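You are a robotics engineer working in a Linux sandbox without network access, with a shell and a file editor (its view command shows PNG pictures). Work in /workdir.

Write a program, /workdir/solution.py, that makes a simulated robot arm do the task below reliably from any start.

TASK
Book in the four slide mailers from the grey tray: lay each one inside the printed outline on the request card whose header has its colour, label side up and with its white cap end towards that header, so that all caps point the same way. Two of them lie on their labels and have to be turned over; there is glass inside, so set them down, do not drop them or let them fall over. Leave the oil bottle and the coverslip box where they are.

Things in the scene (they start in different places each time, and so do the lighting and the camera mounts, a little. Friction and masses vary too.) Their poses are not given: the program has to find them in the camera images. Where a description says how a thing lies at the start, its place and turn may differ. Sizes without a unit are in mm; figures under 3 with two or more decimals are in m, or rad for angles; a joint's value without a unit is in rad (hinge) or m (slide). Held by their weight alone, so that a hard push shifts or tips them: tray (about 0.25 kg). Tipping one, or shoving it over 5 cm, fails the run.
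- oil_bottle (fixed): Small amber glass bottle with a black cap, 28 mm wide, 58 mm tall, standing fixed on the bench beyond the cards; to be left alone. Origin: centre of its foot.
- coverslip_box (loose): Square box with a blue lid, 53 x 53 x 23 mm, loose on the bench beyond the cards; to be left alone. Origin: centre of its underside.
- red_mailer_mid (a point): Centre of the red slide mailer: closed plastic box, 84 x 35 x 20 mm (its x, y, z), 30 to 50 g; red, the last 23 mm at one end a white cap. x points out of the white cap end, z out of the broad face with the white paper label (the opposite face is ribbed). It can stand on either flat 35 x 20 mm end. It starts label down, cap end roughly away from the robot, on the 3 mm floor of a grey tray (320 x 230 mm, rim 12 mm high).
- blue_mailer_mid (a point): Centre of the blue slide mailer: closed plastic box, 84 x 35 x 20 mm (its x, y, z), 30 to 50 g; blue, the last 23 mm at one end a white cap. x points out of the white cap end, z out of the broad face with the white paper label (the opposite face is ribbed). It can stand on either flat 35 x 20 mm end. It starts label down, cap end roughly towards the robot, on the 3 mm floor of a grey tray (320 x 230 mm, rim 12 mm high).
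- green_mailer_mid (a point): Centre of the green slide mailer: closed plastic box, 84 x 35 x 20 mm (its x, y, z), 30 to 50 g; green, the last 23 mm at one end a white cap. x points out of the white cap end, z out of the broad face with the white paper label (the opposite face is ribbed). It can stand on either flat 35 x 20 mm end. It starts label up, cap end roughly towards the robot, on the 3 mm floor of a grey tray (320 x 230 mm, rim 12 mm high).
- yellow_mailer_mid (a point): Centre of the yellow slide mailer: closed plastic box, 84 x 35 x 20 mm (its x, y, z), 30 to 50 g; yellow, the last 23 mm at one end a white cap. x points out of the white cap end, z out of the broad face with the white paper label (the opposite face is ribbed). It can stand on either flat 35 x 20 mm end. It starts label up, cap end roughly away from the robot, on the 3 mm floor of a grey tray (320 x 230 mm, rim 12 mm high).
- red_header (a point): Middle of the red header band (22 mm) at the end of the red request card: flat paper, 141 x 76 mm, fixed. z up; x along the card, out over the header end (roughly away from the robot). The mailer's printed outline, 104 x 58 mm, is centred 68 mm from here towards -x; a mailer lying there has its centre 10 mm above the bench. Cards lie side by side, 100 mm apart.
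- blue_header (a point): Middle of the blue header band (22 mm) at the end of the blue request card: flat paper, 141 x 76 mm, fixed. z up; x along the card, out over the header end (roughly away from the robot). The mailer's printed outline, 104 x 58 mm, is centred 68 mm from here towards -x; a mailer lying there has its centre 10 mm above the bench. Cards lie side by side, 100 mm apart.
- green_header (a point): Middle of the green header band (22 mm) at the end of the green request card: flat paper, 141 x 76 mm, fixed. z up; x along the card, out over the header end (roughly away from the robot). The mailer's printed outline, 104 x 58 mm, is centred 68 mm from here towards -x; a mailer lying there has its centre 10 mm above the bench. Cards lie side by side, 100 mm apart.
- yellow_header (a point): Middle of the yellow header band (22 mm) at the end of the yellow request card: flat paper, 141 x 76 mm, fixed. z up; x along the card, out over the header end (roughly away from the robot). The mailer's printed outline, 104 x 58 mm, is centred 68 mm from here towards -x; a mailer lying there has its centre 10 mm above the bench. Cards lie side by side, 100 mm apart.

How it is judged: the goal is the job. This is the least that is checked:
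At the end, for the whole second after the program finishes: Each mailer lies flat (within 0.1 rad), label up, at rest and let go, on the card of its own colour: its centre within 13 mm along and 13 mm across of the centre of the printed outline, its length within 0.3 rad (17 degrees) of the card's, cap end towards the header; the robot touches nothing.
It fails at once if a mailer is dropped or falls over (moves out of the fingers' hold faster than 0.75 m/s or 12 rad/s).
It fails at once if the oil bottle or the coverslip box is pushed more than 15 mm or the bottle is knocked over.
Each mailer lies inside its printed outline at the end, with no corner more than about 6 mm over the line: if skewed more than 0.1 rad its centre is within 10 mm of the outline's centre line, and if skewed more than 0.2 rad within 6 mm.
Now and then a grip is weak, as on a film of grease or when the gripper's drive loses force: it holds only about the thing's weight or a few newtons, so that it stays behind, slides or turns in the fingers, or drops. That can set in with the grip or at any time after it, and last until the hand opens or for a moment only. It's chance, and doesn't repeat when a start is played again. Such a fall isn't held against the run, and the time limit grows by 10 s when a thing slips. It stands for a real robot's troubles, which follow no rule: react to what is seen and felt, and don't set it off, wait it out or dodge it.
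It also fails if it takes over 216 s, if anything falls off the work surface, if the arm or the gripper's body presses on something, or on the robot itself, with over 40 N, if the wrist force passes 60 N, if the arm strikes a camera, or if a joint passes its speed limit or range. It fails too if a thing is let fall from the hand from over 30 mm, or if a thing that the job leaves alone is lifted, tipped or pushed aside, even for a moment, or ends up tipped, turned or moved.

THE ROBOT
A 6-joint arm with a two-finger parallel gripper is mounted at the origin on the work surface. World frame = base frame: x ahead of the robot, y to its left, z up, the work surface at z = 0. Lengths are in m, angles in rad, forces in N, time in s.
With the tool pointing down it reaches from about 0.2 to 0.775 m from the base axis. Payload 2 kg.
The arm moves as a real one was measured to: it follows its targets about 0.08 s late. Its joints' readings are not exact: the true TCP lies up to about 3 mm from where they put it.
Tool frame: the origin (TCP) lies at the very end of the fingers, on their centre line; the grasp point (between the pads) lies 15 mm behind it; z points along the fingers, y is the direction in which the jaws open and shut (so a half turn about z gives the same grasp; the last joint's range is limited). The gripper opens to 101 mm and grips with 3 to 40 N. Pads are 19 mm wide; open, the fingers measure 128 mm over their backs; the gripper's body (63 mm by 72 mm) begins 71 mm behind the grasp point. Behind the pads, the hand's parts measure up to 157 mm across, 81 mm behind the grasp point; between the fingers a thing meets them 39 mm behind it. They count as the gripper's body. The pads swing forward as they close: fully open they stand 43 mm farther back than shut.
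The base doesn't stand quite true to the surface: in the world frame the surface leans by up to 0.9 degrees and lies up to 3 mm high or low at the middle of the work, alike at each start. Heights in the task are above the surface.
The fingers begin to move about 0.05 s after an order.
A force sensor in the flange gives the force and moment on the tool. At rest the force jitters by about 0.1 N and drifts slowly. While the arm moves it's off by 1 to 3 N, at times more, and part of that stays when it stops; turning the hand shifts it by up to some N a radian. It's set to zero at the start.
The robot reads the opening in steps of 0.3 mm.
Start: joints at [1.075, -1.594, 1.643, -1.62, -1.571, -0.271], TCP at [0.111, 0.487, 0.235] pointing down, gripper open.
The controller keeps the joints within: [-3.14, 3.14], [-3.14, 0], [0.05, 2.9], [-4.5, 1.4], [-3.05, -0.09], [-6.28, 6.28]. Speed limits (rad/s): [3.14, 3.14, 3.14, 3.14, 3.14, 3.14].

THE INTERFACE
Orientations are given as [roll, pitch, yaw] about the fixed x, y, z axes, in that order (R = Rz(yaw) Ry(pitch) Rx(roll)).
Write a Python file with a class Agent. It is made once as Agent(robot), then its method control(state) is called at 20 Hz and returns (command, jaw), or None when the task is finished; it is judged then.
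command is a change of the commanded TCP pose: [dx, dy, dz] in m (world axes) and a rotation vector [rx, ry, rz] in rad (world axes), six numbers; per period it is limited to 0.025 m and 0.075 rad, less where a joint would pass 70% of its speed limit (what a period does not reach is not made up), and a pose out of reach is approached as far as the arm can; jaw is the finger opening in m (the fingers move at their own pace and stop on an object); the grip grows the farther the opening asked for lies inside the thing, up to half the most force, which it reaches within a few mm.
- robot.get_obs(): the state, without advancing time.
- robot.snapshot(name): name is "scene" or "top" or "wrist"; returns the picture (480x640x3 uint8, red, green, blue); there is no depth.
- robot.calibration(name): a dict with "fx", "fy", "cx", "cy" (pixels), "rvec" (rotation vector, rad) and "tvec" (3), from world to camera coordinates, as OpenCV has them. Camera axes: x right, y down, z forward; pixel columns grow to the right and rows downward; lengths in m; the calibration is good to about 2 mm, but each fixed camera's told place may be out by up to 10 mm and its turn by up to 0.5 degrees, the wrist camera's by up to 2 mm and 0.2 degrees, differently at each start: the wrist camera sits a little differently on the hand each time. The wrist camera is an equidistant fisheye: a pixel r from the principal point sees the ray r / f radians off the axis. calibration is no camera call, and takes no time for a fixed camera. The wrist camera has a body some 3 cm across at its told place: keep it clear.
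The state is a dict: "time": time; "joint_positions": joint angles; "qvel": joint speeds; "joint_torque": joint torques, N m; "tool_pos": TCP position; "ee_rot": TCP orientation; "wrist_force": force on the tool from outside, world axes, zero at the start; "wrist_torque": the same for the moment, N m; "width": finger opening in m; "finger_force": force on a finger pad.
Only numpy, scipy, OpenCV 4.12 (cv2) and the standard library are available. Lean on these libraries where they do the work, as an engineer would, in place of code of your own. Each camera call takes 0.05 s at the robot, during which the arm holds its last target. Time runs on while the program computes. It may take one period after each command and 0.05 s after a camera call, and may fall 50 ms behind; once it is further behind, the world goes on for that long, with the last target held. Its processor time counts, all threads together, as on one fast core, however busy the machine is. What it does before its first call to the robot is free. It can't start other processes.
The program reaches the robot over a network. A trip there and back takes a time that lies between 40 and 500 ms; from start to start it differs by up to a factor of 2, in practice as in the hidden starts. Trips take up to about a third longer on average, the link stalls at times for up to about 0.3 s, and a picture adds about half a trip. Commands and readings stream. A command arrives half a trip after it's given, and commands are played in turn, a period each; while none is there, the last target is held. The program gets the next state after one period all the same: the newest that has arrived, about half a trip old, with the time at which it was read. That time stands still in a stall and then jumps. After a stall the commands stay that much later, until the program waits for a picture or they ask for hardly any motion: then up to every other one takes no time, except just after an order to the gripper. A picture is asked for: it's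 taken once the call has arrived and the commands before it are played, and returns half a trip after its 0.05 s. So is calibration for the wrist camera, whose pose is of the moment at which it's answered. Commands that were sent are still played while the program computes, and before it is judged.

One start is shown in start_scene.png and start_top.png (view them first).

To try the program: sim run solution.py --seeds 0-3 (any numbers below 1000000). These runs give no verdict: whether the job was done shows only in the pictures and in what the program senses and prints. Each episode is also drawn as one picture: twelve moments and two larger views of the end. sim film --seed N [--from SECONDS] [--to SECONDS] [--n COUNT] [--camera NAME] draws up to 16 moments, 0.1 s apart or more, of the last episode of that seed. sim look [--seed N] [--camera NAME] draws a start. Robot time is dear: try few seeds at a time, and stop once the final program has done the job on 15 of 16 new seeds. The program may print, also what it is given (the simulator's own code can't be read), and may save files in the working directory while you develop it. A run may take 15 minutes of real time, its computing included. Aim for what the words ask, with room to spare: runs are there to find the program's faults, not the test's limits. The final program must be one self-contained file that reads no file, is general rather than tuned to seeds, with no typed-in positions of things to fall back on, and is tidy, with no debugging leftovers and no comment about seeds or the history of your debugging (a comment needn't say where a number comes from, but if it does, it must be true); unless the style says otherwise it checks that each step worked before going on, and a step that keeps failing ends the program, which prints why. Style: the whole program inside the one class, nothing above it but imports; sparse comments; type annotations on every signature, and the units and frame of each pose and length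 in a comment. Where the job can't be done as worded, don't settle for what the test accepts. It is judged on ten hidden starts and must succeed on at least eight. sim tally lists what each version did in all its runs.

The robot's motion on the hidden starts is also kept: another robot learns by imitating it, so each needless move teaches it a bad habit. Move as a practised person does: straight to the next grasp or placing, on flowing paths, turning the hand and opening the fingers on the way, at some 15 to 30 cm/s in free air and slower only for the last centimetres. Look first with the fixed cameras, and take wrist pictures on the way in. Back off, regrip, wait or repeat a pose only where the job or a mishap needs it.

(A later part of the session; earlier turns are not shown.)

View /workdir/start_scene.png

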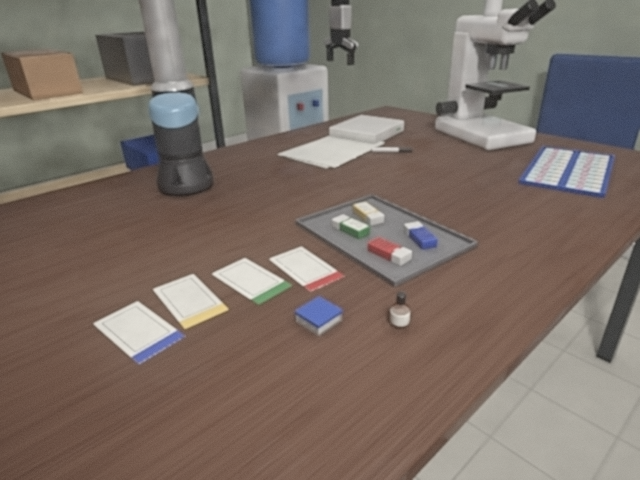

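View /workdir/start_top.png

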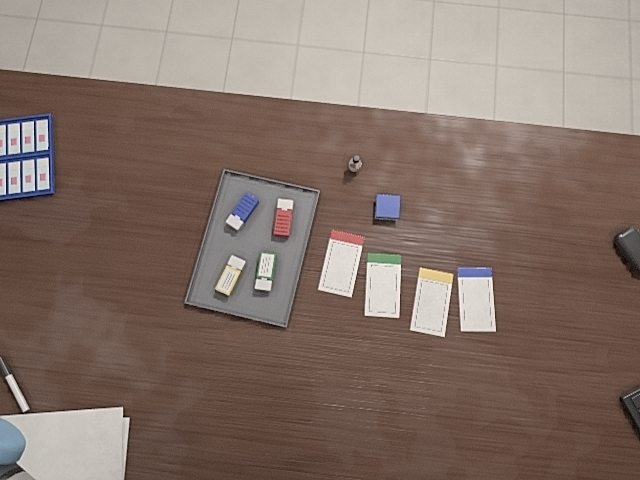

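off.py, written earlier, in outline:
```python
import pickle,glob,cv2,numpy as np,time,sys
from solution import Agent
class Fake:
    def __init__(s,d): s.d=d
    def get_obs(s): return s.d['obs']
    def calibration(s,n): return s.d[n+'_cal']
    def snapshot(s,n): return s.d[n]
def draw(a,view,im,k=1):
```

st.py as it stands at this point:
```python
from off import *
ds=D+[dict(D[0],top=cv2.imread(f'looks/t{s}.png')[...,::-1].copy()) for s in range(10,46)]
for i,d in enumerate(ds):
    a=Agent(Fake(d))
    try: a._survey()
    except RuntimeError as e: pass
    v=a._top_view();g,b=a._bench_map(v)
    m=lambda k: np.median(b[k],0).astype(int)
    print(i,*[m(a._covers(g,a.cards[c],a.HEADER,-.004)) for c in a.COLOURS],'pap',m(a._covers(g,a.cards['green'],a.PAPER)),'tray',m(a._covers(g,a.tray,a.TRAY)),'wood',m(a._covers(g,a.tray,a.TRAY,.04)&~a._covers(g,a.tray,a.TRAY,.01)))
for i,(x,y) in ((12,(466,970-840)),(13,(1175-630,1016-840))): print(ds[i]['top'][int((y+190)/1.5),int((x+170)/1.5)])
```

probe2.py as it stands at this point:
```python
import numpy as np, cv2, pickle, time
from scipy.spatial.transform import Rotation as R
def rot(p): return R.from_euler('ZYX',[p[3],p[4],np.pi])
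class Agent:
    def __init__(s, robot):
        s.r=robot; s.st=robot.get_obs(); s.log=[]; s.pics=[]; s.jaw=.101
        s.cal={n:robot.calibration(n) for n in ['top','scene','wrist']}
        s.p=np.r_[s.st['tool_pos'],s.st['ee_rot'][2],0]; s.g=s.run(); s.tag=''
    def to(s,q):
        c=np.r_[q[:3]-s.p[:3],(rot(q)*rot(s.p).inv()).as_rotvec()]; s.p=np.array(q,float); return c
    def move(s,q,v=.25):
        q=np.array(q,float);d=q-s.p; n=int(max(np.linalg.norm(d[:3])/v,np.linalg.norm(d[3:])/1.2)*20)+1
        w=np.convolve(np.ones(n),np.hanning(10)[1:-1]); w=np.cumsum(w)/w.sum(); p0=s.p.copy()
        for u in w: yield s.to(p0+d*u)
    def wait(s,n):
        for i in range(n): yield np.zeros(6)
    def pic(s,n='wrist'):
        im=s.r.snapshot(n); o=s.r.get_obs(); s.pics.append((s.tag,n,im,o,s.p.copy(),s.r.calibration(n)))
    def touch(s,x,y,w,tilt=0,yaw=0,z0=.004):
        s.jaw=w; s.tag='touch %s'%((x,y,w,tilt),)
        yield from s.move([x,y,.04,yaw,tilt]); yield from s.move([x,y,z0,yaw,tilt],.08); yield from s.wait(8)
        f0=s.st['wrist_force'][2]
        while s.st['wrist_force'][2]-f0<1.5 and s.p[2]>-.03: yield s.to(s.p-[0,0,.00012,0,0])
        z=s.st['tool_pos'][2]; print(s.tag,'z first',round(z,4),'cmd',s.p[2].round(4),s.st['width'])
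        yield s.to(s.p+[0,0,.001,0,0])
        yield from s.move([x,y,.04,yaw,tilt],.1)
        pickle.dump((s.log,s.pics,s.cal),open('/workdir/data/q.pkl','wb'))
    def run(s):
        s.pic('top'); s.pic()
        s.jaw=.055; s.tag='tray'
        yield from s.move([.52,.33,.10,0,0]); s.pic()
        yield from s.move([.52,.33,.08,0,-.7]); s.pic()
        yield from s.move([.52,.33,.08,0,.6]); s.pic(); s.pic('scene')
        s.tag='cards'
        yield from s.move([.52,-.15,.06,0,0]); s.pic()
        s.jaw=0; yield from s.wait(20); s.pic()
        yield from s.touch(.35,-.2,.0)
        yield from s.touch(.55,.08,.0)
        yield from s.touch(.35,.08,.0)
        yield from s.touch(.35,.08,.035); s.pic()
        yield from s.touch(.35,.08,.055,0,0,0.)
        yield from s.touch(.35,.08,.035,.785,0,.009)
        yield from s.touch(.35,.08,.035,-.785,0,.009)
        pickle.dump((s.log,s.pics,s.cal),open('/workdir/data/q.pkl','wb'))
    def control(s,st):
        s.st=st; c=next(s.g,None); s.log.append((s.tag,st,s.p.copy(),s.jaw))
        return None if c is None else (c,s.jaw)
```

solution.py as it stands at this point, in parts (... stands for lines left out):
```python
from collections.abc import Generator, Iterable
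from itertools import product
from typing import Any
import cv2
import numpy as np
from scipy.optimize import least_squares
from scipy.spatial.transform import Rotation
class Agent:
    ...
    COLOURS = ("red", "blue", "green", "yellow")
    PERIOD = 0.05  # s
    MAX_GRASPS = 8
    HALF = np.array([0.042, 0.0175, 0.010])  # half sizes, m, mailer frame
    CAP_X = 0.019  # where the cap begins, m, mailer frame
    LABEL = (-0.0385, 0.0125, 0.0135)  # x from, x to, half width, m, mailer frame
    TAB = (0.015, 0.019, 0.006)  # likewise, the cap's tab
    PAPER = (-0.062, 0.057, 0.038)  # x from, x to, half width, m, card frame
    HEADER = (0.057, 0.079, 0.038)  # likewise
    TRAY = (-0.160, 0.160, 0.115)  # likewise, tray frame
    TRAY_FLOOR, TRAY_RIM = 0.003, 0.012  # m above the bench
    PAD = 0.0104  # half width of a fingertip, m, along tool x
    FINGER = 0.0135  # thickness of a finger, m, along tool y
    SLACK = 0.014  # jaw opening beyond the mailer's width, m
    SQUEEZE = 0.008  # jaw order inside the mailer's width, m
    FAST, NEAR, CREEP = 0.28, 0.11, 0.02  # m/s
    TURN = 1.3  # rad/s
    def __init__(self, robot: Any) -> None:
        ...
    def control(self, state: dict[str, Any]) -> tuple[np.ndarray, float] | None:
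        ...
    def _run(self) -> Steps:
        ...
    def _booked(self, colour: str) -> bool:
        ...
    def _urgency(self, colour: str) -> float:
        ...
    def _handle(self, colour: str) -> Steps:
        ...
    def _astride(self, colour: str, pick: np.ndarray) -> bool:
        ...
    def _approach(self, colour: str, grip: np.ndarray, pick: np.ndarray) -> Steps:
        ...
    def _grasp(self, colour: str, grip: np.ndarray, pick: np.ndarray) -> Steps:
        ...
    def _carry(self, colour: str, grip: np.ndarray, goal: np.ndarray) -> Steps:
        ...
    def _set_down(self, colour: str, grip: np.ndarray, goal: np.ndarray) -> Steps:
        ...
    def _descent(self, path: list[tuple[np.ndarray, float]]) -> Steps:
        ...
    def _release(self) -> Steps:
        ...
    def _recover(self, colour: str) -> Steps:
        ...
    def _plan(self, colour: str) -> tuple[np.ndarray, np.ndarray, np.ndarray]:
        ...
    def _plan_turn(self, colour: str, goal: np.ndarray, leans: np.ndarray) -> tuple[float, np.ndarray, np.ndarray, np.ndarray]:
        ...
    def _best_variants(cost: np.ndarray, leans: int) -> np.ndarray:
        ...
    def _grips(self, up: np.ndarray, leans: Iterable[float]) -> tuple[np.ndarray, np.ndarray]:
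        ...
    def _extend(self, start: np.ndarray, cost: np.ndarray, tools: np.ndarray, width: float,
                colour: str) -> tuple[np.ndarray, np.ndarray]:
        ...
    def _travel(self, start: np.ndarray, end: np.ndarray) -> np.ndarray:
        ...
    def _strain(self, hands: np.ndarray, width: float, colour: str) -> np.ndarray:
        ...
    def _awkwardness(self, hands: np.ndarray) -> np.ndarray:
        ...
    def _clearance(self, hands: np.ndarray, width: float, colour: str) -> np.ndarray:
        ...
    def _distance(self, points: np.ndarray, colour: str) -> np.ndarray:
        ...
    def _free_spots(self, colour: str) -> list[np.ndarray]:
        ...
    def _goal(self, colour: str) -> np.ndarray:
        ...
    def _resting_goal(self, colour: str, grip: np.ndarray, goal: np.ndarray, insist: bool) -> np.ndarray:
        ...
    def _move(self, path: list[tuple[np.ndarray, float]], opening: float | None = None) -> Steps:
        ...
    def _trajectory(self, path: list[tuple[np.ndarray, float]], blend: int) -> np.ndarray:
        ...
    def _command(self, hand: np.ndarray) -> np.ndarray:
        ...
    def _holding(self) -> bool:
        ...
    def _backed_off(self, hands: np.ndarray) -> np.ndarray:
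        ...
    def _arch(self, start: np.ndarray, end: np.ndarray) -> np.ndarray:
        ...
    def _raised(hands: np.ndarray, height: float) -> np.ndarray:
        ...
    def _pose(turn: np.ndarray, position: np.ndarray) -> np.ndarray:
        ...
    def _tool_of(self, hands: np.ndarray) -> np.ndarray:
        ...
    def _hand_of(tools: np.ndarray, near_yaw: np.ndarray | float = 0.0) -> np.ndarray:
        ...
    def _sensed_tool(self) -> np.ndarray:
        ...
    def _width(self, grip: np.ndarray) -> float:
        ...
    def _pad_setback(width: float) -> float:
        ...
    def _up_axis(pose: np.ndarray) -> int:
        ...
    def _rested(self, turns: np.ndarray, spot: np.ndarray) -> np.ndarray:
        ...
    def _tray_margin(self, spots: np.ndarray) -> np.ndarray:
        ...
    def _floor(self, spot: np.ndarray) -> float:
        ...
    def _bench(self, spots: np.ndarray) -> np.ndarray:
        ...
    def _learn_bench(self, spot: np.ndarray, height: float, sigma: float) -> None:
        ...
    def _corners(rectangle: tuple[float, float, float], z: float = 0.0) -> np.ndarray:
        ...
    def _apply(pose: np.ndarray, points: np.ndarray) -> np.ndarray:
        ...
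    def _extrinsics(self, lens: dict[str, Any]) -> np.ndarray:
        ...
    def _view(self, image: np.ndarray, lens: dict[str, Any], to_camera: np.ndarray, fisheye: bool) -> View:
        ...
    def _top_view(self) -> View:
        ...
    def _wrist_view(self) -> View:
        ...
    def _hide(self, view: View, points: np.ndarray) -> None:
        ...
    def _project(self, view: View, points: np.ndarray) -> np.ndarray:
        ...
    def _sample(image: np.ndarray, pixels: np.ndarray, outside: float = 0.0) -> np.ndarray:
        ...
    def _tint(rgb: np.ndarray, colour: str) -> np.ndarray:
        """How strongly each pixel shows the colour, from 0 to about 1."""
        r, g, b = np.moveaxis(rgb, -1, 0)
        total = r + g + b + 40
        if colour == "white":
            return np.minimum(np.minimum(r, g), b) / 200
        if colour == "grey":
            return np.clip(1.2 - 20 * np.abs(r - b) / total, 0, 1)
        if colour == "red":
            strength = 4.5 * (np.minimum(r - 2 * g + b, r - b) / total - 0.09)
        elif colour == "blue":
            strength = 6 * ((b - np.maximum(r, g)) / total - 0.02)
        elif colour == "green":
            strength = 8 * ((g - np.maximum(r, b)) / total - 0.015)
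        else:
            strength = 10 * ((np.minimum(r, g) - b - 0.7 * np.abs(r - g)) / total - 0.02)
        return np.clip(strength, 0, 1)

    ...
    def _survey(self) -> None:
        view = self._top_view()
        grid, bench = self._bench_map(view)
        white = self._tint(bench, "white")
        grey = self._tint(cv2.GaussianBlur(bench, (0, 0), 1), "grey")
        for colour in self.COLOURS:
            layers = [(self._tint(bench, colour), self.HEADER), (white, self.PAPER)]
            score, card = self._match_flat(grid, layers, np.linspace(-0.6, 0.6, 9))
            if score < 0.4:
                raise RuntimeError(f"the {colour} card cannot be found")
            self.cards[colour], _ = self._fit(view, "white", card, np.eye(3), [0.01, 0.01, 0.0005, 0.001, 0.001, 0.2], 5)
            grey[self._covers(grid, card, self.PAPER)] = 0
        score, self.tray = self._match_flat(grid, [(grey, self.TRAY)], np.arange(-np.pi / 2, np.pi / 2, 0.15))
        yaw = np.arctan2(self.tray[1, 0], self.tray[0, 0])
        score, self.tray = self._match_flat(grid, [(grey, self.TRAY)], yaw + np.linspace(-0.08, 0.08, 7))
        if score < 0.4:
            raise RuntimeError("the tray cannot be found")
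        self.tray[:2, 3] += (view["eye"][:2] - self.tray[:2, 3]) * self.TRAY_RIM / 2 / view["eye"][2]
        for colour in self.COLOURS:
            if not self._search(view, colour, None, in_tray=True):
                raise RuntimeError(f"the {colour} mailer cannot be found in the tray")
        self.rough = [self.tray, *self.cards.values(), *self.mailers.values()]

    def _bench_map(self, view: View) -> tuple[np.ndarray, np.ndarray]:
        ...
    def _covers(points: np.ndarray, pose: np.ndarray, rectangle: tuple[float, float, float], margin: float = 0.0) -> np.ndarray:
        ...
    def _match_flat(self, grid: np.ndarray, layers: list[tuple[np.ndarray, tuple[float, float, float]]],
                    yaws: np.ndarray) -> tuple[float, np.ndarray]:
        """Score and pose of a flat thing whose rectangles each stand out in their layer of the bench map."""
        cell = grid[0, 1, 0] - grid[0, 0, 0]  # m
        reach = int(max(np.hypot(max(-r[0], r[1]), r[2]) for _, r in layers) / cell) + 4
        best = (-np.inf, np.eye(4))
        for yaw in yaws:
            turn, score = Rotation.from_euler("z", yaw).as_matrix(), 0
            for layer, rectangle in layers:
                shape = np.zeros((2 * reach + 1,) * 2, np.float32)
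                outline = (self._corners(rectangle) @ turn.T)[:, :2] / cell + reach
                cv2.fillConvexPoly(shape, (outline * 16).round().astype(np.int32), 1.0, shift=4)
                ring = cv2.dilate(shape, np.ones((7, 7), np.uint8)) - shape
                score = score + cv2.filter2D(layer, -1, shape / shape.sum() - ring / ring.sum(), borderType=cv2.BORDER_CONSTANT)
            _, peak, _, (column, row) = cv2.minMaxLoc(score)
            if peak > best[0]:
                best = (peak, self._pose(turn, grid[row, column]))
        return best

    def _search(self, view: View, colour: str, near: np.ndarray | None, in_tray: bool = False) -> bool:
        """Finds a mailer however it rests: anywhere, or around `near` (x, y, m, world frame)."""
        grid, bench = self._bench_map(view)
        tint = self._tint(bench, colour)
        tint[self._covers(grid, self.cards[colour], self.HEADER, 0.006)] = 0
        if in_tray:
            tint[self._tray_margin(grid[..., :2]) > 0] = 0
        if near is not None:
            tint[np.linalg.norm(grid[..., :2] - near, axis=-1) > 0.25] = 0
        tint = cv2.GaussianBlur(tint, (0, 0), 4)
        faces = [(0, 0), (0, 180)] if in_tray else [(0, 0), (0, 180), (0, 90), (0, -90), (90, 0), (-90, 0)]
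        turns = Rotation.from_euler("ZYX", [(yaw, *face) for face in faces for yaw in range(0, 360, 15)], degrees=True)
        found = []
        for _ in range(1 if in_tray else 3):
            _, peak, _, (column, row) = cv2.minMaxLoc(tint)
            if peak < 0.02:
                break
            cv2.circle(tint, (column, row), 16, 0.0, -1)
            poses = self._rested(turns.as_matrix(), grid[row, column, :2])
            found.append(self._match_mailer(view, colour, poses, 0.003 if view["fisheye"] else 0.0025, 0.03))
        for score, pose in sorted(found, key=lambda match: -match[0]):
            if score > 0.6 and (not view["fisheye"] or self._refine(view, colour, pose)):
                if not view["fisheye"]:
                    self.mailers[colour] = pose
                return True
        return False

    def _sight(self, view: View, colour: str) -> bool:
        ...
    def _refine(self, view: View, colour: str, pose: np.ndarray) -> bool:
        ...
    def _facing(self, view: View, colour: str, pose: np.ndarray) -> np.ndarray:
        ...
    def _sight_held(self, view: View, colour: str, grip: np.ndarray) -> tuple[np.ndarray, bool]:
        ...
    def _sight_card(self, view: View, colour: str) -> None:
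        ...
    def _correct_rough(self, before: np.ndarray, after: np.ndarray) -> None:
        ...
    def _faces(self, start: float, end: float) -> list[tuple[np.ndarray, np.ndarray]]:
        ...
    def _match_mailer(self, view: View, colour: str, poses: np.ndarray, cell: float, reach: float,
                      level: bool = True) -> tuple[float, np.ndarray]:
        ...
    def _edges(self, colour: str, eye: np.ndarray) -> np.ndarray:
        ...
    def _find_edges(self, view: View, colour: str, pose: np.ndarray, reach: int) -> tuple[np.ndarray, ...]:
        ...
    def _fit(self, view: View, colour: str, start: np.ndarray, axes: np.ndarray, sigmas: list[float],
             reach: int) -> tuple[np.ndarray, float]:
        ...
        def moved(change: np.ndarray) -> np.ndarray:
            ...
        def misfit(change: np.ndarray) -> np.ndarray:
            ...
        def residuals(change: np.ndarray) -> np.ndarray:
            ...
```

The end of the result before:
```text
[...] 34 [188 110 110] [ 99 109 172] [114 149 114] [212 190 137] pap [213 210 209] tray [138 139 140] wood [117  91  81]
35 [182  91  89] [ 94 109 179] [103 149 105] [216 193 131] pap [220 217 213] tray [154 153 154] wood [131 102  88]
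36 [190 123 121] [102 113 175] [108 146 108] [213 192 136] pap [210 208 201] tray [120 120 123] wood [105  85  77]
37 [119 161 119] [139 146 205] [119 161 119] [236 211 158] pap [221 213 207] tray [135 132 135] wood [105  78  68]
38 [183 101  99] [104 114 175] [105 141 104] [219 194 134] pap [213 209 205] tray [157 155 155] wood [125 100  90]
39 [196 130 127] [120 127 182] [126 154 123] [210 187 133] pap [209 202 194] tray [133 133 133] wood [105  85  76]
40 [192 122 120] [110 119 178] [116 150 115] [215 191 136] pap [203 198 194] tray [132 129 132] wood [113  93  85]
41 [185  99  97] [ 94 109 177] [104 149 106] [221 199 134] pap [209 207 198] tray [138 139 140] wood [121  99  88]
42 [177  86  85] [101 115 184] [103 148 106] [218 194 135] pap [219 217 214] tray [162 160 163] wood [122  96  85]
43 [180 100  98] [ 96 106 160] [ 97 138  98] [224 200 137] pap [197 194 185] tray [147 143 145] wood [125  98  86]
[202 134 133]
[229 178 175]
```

```bash
cd /workdir; python3 - <<'E'
s=open('solution.py').read()
a=s.index("        total = r + g + b + 40");b=s.index("        return np.clip(strength, 0, 1)")
s=s[:a]+'''        light = (r + g + b) / 2 + 200
        if colour == "white":
            return np.minimum(np.minimum(r, g), b) / 200
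        if colour == "grey":
            strength = 1 - 10 * (r - b) / light
        elif colour == "red":
            strength = 6 * (np.minimum(r - g - 3 * (g - b), np.minimum(r - g, r - b)) / light - 0.02)
        elif colour == "blue":
            strength = 8 * ((b - np.maximum(r, g)) / light - 0.015)
        elif colour == "green":
            strength = 11 * ((g - np.maximum(r, b)) / light - 0.004)
        else:
            strength = 12 * ((np.minimum(r, g) - b - 0.7 * np.abs(r - g)) / light - 0.012)
'''+s[b:]
s=s.replace('''turn, score = Rotation.from_euler("z", yaw).as_matrix(), 0''','''turn, score = Rotation.from_euler("z", yaw).as_matrix(), np.inf''')
s=s.replace('''score = score + cv2.filter2D(layer, -1, shape / shape.sum() - ring / ring.sum(), borderType=cv2.BORDER_CONSTANT)''','''contrast = cv2.filter2D(layer, -1, shape / shape.sum() - ring / ring.sum(), borderType=cv2.BORDER_REPLICATE)
                score = score * np.maximum(contrast, 0)''').replace("as_matrix(), np.inf","as_matrix(), 1.0")
s=s.replace('''            if score < 0.4:
                raise RuntimeError(f"the {colour} card''','''            if score < 0.04:
                raise RuntimeError(f"the {colour} card''').replace("if score < 0.4:","if score < 0.1:")
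s=s.replace('''grey = self._tint(cv2.GaussianBlur(bench, (0, 0), 1), "grey")''','''grey = self._tint(bench, "grey")''')
s=s.replace("if peak < 0.02:","if peak < 0.01:")
open('solution.py','w').write(s)
E
cat > st.py <<'E'
from off import *
ds=D+[dict(D[0],top=cv2.imread(f'looks/t{s}.png')[...,::-1].copy()) for s in range(10,46)]
class B(Agent):
    def _match_flat(s,*a):
        r=super()._match_flat(*a);print('%.2f'%r[0],end=' ');return r
    def _match_mailer(s,*a):
        r=super()._match_mailer(*a);print('m%.2f'%r[0],end=' ');return r
for i,d in enumerate(ds):
    a=B(Fake(d))
    try: a._survey()
    except RuntimeError as e: print(e)
    print(i,[(round(a.mailers[c][2,2]),np.sign(a.mailers[c][0,0])) for c in a.mailers]==[(-1,1),(-1,-1),(1,-1),(1,1)])
# wrist
log,pics,cal=pickle.load(open('data/q.pkl','rb'))
ims=[]
for k in (2,3,4,6):
    p=pics[k]
    d=dict(obs=pics[1][3],top=pics[0][2],top_cal=cal['top'],wrist_cal=cal['wrist'])
    a=Agent(Fake(d));a._survey();d['obs']=p[3];d['wrist']=p[2];a.hand=p[4];a.target=a._tool_of(p[4])
    v=a._wrist_view()
    for c in a.COLOURS:
        t=time.time()
        if k<6:
            r=a._sight(v,c);print(k,c,r,a.mailers[c][:3,3]*1e3,a.mailers[c][:3,0],round(time.time()-t,3))
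        else:
            a.hand=np.r_[a.cards[c][:3,3],0,0];b=a.cards[c].copy();a._sight_card(v,c);print(c,b[:3,3]*1e3,a.cards[c][:3,3]*1e3,round(time.time()-t,3))
    im=p[2][...,::-1].copy();im[v['hidden']>0,0]=120;im=cv2.resize(im,None,fx=2,fy=2,interpolation=cv2.INTER_CUBIC);draw(a,v,im,2);ims.append(im[:800,300:])
cv2.imwrite('m.png',np.vstack([np.hstack(ims[:2]),np.hstack(ims[2:])]))
E
python3 st.py
```

View /workdir/m.png

```text
0.39 0.38 0.34 0.32 0.51 0.52 m1.22 m1.13 m1.14 m1.18 0 True
0.21 0.37 0.31 0.33 0.58 0.61 m1.19 m1.27 m1.06 m1.10 1 True
0.39 0.37 0.35 0.33 0.64 0.64 m1.18 m1.20 m1.12 m1.05 2 True
0.41 0.45 0.41 0.39 0.68 0.78 m1.24 m1.21 m1.17 m1.15 3 True
0.35 0.37 0.33 0.33 0.64 0.71 m1.32 m1.30 m1.24 m1.20 4 True
0.38 0.42 0.41 0.39 0.69 0.74 m1.19 m1.26 m1.20 m1.16 5 True
0.37 0.43 0.36 0.33 0.71 0.79 m1.24 m1.21 m1.18 m1.18 6 True
0.24 0.27 0.24 0.28 0.58 0.63 m1.27 m1.25 m1.19 m1.11 7 True
0.33 0.32 0.34 0.27 0.49 0.54 m1.18 m1.29 m1.17 m1.17 8 True
0.36 0.39 0.34 0.32 0.66 0.67 m1.29 m1.28 m1.25 m1.15 9 True
0.24 0.39 0.39 0.36 0.45 0.47 m1.27 m1.32 m1.20 m1.20 10 True
0.30 0.32 0.27 0.30 0.57 0.57 m1.23 m1.22 m1.07 m1.15 11 True
0.21 0.32 0.32 0.32 0.38 0.38 m1.28 m1.29 m1.29 m1.22 12 True
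0.10 0.28 0.15 0.29 0.64 0.68 m1.27 m1.27 m1.24 m1.23 13 True
0.38 0.42 0.36 0.34 0.75 0.80 m1.20 m1.23 m1.15 m1.12 14 True
0.29 0.32 0.30 0.28 0.54 0.54 m1.25 m1.28 m1.20 m1.16 15 True
0.33 0.42 0.34 0.31 0.68 0.68 m1.18 m1.24 m1.11 m1.14 16 True
0.19 0.35 0.33 0.28 0.59 0.63 m1.28 m1.24 m1.20 m1.17 17 True
0.30 0.27 0.39 0.33 0.52 0.52 m1.24 m1.30 m1.18 m1.26 18 True
0.28 0.36 0.35 0.38 0.48 0.53 m1.23 m1.20 m1.05 m1.10 19 True
0.37 0.43 0.38 0.35 0.42 0.43 m1.22 m1.20 m1.31 m1.22 20 True
0.32 0.26 0.28 0.25 0.54 0.58 m1.22 m1.25 m1.13 m1.15 21 True
0.38 0.41 0.35 0.33 0.55 0.63 m1.24 m1.20 m1.06 m1.09 22 True
0.25 0.28 0.26 0.24 0.65 0.72 m1.22 m1.22 m1.11 m1.10 23 True
0.35 0.36 0.37 0.31 0.50 0.52 m1.29 m1.28 m1.14 m1.12 24 True
0.37 0.35 0.32 0.30 0.64 0.64 m1.21 m1.22 m1.15 m1.21 25 True
0.35 0.33 0.31 0.31 0.64 0.66 m1.27 m1.23 m1.20 m1.18 26 True
0.35 0.37 0.39 0.35 0.43 0.43 m1.19 m1.27 m1.17 m1.04 27 False
0.34 0.39 0.25 0.32 0.59 0.61 m1.25 m1.26 m1.16 m1.16 28 True
0.46 0.43 0.44 0.40 0.73 0.75 m1.31 m1.30 m1.22 m1.16 29 True
0.38 0.40 0.37 0.36 0.47 0.47 m1.22 m1.24 m1.07 m1.13 30 True
0.39 0.35 0.35 0.33 0.49 0.49 m1.21 m1.30 m1.03 m1.08 31 True
0.30 0.29 0.16 0.21 0.47 0.51 m1.20 m1.28 m1.22 m1.16 32 True
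0.30 0.28 0.32 0.29 0.50 0.54 m1.25 m1.26 m1.26 m1.27 33 True
0.33 0.36 0.28 0.29 0.61 0.64 m1.24 m1.24 m1.12 m1.21 34 True
0.42 0.46 0.39 0.39 0.61 0.68 m1.19 m1.21 m1.21 m1.14 35 True
0.21 0.32 0.31 0.26 0.51 0.53 m1.18 m1.21 m1.10 m1.15 36 True
0.20 0.29 0.32 0.24 0.70 0.77 m1.27 m1.28 m1.23 m1.14 37 True
0.38 0.38 0.35 0.33 0.64 0.64 m1.22 m1.22 m1.23 m1.25 38 True
0.20 0.26 0.17 0.22 0.43 0.44 m1.27 m1.28 m1.22 m1.21 39 True
0.22 0.29 0.24 0.22 0.46 0.46 m1.25 m1.20 m1.18 m1.16 40 True
0.32 0.38 0.36 0.35 0.50 0.50 m1.26 m1.22 m1.18 m1.15 41 True
0.44 0.44 0.39 0.39 0.72 0.72 m1.20 m1.20 m1.09 m1.08 42 True
0.33 0.32 0.36 0.36 0.54 0.61 m1.22 m1.21 m1.16 m1.06 43 True
2 red True [485.348 321.547  10.263] [0.981 0.195 0.   ] 0.021
2 blue True [477.379 215.848   6.683] [ 0.961 -0.276 -0.   ] 0.023
2 green True [614.487 217.724   9.895] [-0.99   0.143  0.001] 0.021
2 yellow True [636.896 293.125  10.237] [ 0.944 -0.331  0.   ] 0.021
3 red False [490.771 324.972  13.   ] [0.966 0.259 0.   ] 0.093
3 blue True [455.479 226.145  12.969] [-0.957  0.291  0.   ] 0.02
3 green True [614.24  218.363  13.487] [-0.99   0.142  0.001] 0.021
3 yellow True [637.643 293.628  11.736] [ 0.946 -0.325 -0.001] 0.021
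4 red True [479.271 321.759   8.267] [ 0.979  0.204 -0.003] 0.03
4 blue True [446.612 221.757   6.796] [-0.956  0.293  0.002] 0.02
4 green True [610.96  216.962   6.993] [-0.99   0.143  0.001] 0.037
4 yellow True [607.747 302.325   6.255] [-0.945  0.327 -0.001] 0.037
red [ 585.859 -143.212    0.033] [ 580.053 -148.205   -0.195] 0.013
blue [ 531.29  -356.102    0.034] [ 532.719 -354.262    0.323] 0.014
green [ 549.611 -253.369    0.028] [ 549.006 -254.591   -0.486] 0.013
yellow [548.289 -51.466   0.023] [547.481 -52.512  -1.229] 0.011
```

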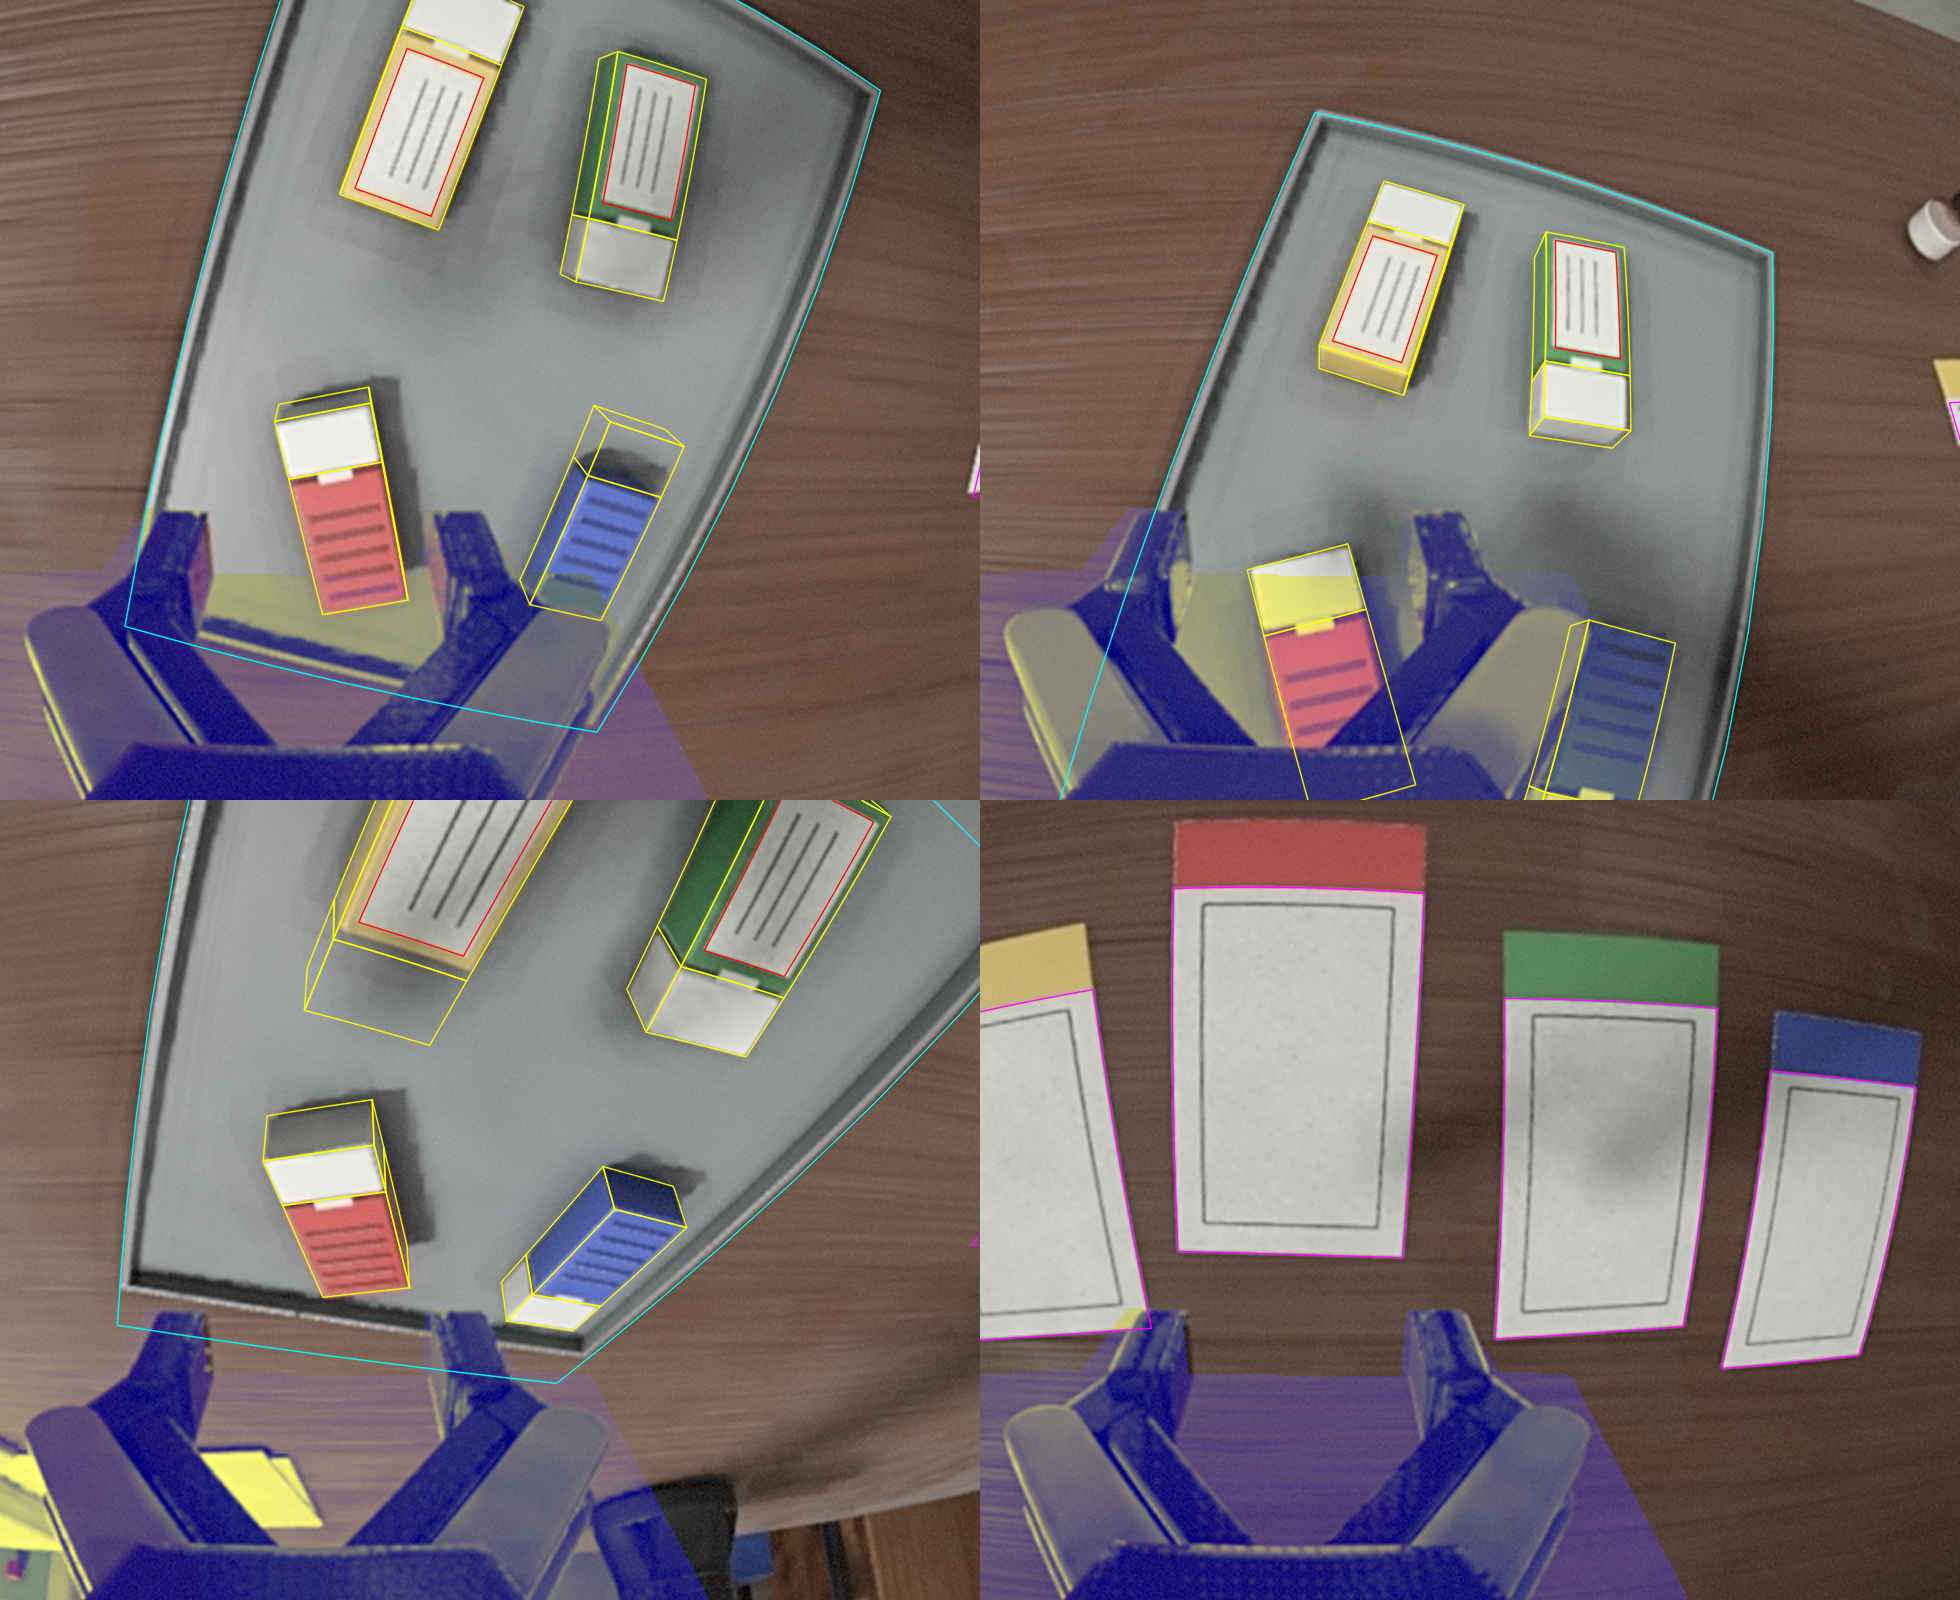

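```bash
cd /workdir; wc -l solution.py; cat > show.py <<'E'
import sys
from off import *
def load(f):
    L,V,tl,wl=pickle.load(open(f,'rb'));a=Agent(Fake(D[0]));a.top_lens=tl;a.wrist_lens=wl;return a,L,V
def setup(a,r):
    a.robot=Fake(dict(obs=r['obs'],wrist=r['img'],top=r['img']));a.hand=r['hand'];a.target=a._tool_of(a.hand);a.mount=r['mount'].copy();a.held_width=r['held'];a.tray=r['tray'];a.mailers={k:x.copy() for k,x in r['mailers'].items()};a.cards=dict(r['cards']);a.bench_info=r['bi'].copy();a.bench_sum=r['bs'].copy();a.state=r['obs']
    return a._wrist_view() if r['fish'] else a._top_view()
if __name__=='__main__':
    a,L,V=load(sys.argv[1]);ims=[];k=float(sys.argv[2]);idx=[int(x) for x in sys.argv[3:]] or [i for i,r in enumerate(V) if r['fish']]
    for i in idx:
        r=V[i];v=setup(a,r)
        for c,p,s,_ in r['fits']:
            if c=='white': a.cards[min(a.cards,key=lambda k:np.linalg.norm(a.cards[k]-p))]=p
            else: a.mailers[c]=p
        im=r['img'][...,::-1].copy();im=cv2.resize(im,None,fx=k,fy=k,interpolation=cv2.INTER_CUBIC);draw(a,v,im,k)
        im=im[int(110*k):int(390*k),int(190*k):int(430*k)].copy();cv2.putText(im,'%d t%.1f'%(i,r['obs']['time']),(5,20),0,.6,(0,255,0),2);ims.append(im)
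    n=int(1950/ims[0].shape[1]);ims+=[0*ims[0]]*(-len(ims)%n)
    cv2.imwrite('m.png',np.vstack([np.hstack(ims[i:i+n]) for i in range(0,len(ims),n)]))
E
python3 show.py data/r4254.pkl 2.7
python3 - <<'E'
import pickle,numpy as np
L,V,_,_=pickle.load(open('/workdir/data/r4254.pkl','rb'))
for st,h,j in L:
    t=st['time']
    if 4.8<t<5.9 or 10<t<11.4 or 18.9<t: print('%.2f cmd %.1f z %.1f Fz %.1f jaw %.1f w %.1f ff %.1f'%(t,h[2]*1e3,st['tool_pos'][2]*1e3,st['wrist_force'][2],j*1e3,st['width']*1e3,st['finger_force']))
E
```

View /workdir/m.png

```text
926 solution.py
4.84 cmd 2.0 z 12.3 Fz 0.1 jaw 27.0 w 49.1 ff 0.0
4.91 cmd 2.0 z 7.3 Fz -0.4 jaw 27.0 w 49.1 ff 0.0
4.96 cmd 2.0 z 4.8 Fz -0.3 jaw 27.0 w 49.1 ff 0.0
5.00 cmd 2.0 z 3.3 Fz -0.2 jaw 27.0 w 49.1 ff 0.0
5.05 cmd 2.0 z 2.4 Fz 0.1 jaw 27.0 w 49.1 ff 0.0
5.09 cmd 2.0 z 2.1 Fz 0.0 jaw 27.0 w 49.1 ff 0.0
5.15 cmd 2.0 z 2.0 Fz 0.0 jaw 27.0 w 46.0 ff 0.0
5.20 cmd 2.0 z 2.0 Fz -0.0 jaw 27.0 w 39.8 ff 0.0
5.25 cmd 2.0 z 2.1 Fz 4.2 jaw 27.0 w 34.4 ff 17.7
5.30 cmd 2.3 z 2.2 Fz 1.4 jaw 27.0 w 34.4 ff 20.3
5.32 cmd 3.5 z 2.2 Fz 2.1 jaw 27.0 w 34.4 ff 20.3
5.37 cmd 6.6 z 2.2 Fz 1.7 jaw 27.0 w 34.4 ff 20.3
5.45 cmd 12.1 z 2.2 Fz 1.7 jaw 27.0 w 34.4 ff 20.3
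5.51 cmd 20.1 z 2.2 Fz 1.7 jaw 27.0 w 34.4 ff 20.3
5.55 cmd 29.5 z 2.2 Fz 1.9 jaw 27.0 w 34.4 ff 20.3
5.60 cmd 39.1 z 2.2 Fz 0.5 jaw 27.0 w 34.4 ff 20.2
5.65 cmd 47.4 z 2.4 Fz -0.4 jaw 27.0 w 34.4 ff 20.1
5.70 cmd 53.6 z 3.3 Fz -1.2 jaw 27.0 w 34.4 ff 20.1
5.76 cmd 57.9 z 6.4 Fz -1.8 jaw 27.0 w 34.4 ff 20.1
5.80 cmd 60.8 z 10.4 Fz -2.1 jaw 27.0 w 34.4 ff 20.1
5.85 cmd 63.1 z 17.4 Fz -2.2 jaw 27.0 w 34.4 ff 20.1
5.88 cmd 65.2 z 23.1 Fz -0.4 jaw 27.0 w 34.4 ff 20.1
10.04 cmd -0.7 z 0.2 Fz 0.3 jaw 27.0 w 34.4 ff 20.1
10.09 cmd -0.8 z 0.2 Fz 0.3 jaw 27.0 w 34.4 ff 20.1
10.12 cmd -0.8 z 0.2 Fz 0.3 jaw 27.0 w 34.4 ff 20.1
10.17 cmd -0.8 z 0.2 Fz 0.3 jaw 27.0 w 34.4 ff 20.1
10.24 cmd -0.8 z -0.0 Fz 0.4 jaw 27.0 w 34.4 ff 20.1
10.29 cmd -0.8 z -0.3 Fz 0.1 jaw 27.0 w 34.4 ff 20.1
10.34 cmd -0.8 z -0.5 Fz -0.0 jaw 27.0 w 34.4 ff 20.1
10.38 cmd -0.8 z -0.7 Fz 0.0 jaw 27.0 w 34.4 ff 20.1
10.43 cmd -1.0 z -0.8 Fz -0.0 jaw 27.0 w 34.4 ff 20.1
10.46 cmd -1.3 z -0.8 Fz 0.2 jaw 27.0 w 34.4 ff 20.1
10.51 cmd -1.5 z -0.8 Fz 0.1 jaw 27.0 w 34.4 ff 20.1
10.58 cmd -1.7 z -0.8 Fz -0.0 jaw 27.0 w 34.4 ff 20.1
10.64 cmd -1.8 z -0.8 Fz -0.1 jaw 27.0 w 34.4 ff 20.1
10.69 cmd -1.8 z -0.8 Fz 0.3 jaw 27.0 w 34.4 ff 20.1
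10.70 cmd -1.8 z -0.8 Fz 0.2 jaw 27.0 w 34.4 ff 20.1
10.75 cmd -1.8 z -1.0 Fz 0.2 jaw 27.0 w 34.4 ff 20.1
10.83 cmd -1.2 z -1.2 Fz 6.6 jaw 27.0 w 34.4 ff 20.8
10.88 cmd -1.2 z -1.2 Fz 9.1 jaw 49.0 w 34.4 ff 21.0
10.93 cmd -1.2 z -1.2 Fz 9.2 jaw 49.0 w 34.4 ff 21.1
10.95 cmd -1.2 z -1.2 Fz 9.4 jaw 49.0 w 34.4 ff 21.1
11.00 cmd -1.2 z -1.2 Fz 8.9 jaw 49.0 w 34.4 ff 21.1
11.07 cmd -1.2 z -1.2 Fz 9.0 jaw 49.0 w 34.4 ff 21.1
11.12 cmd -1.2 z -1.1 Fz 3.4 jaw 49.0 w 34.4 ff 20.5
11.18 cmd -1.2 z -1.1 Fz 0.1 jaw 49.0 w 35.5 ff 0.0
11.23 cmd -0.9 z -1.1 Fz 0.2 jaw 49.0 w 42.6 ff 0.0
18.93 cmd -4.5 z 27.9 Fz 0.1 jaw 27.0 w 34.4 ff 20.0
18.98 cmd -5.6 z 22.4 Fz -0.6 jaw 27.0 w 34.4 ff 20.0
19.02 cmd -6.4 z 17.8 Fz -0.6 jaw 27.0 w 34.4 ff 20.0
19.10 cmd -6.9 z 8.8 Fz -0.0 jaw 27.0 w 34.4 ff 20.0
19.15 cmd -7.1 z 4.1 Fz -0.4 jaw 27.0 w 34.4 ff 20.0
19.20 cmd 0.2 z 0.2 Fz 3.1 jaw 27.0 w 34.4 ff 20.4
19.23 cmd 0.2 z -1.0 Fz 42.0 jaw 49.0 w 34.4 ff 23.6
19.28 cmd 0.2 z -1.4 Fz 43.2 jaw 49.0 w 34.4 ff 23.7
19.35 cmd 0.2 z -2.4 Fz 44.9 jaw 49.0 w 34.4 ff 23.8
19.39 cmd 0.2 z -3.0 Fz 45.5 jaw 49.0 w 34.4 ff 23.7
19.43 cmd 0.2 z -3.4 Fz 43.3 jaw 49.0 w 34.4 ff 23.2
19.51 cmd 0.2 z -2.4 Fz -1.9 jaw 49.0 w 34.4 ff 18.5
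19.56 cmd 0.2 z -0.6 Fz 0.9 jaw 49.0 w 37.5 ff 0.0
```

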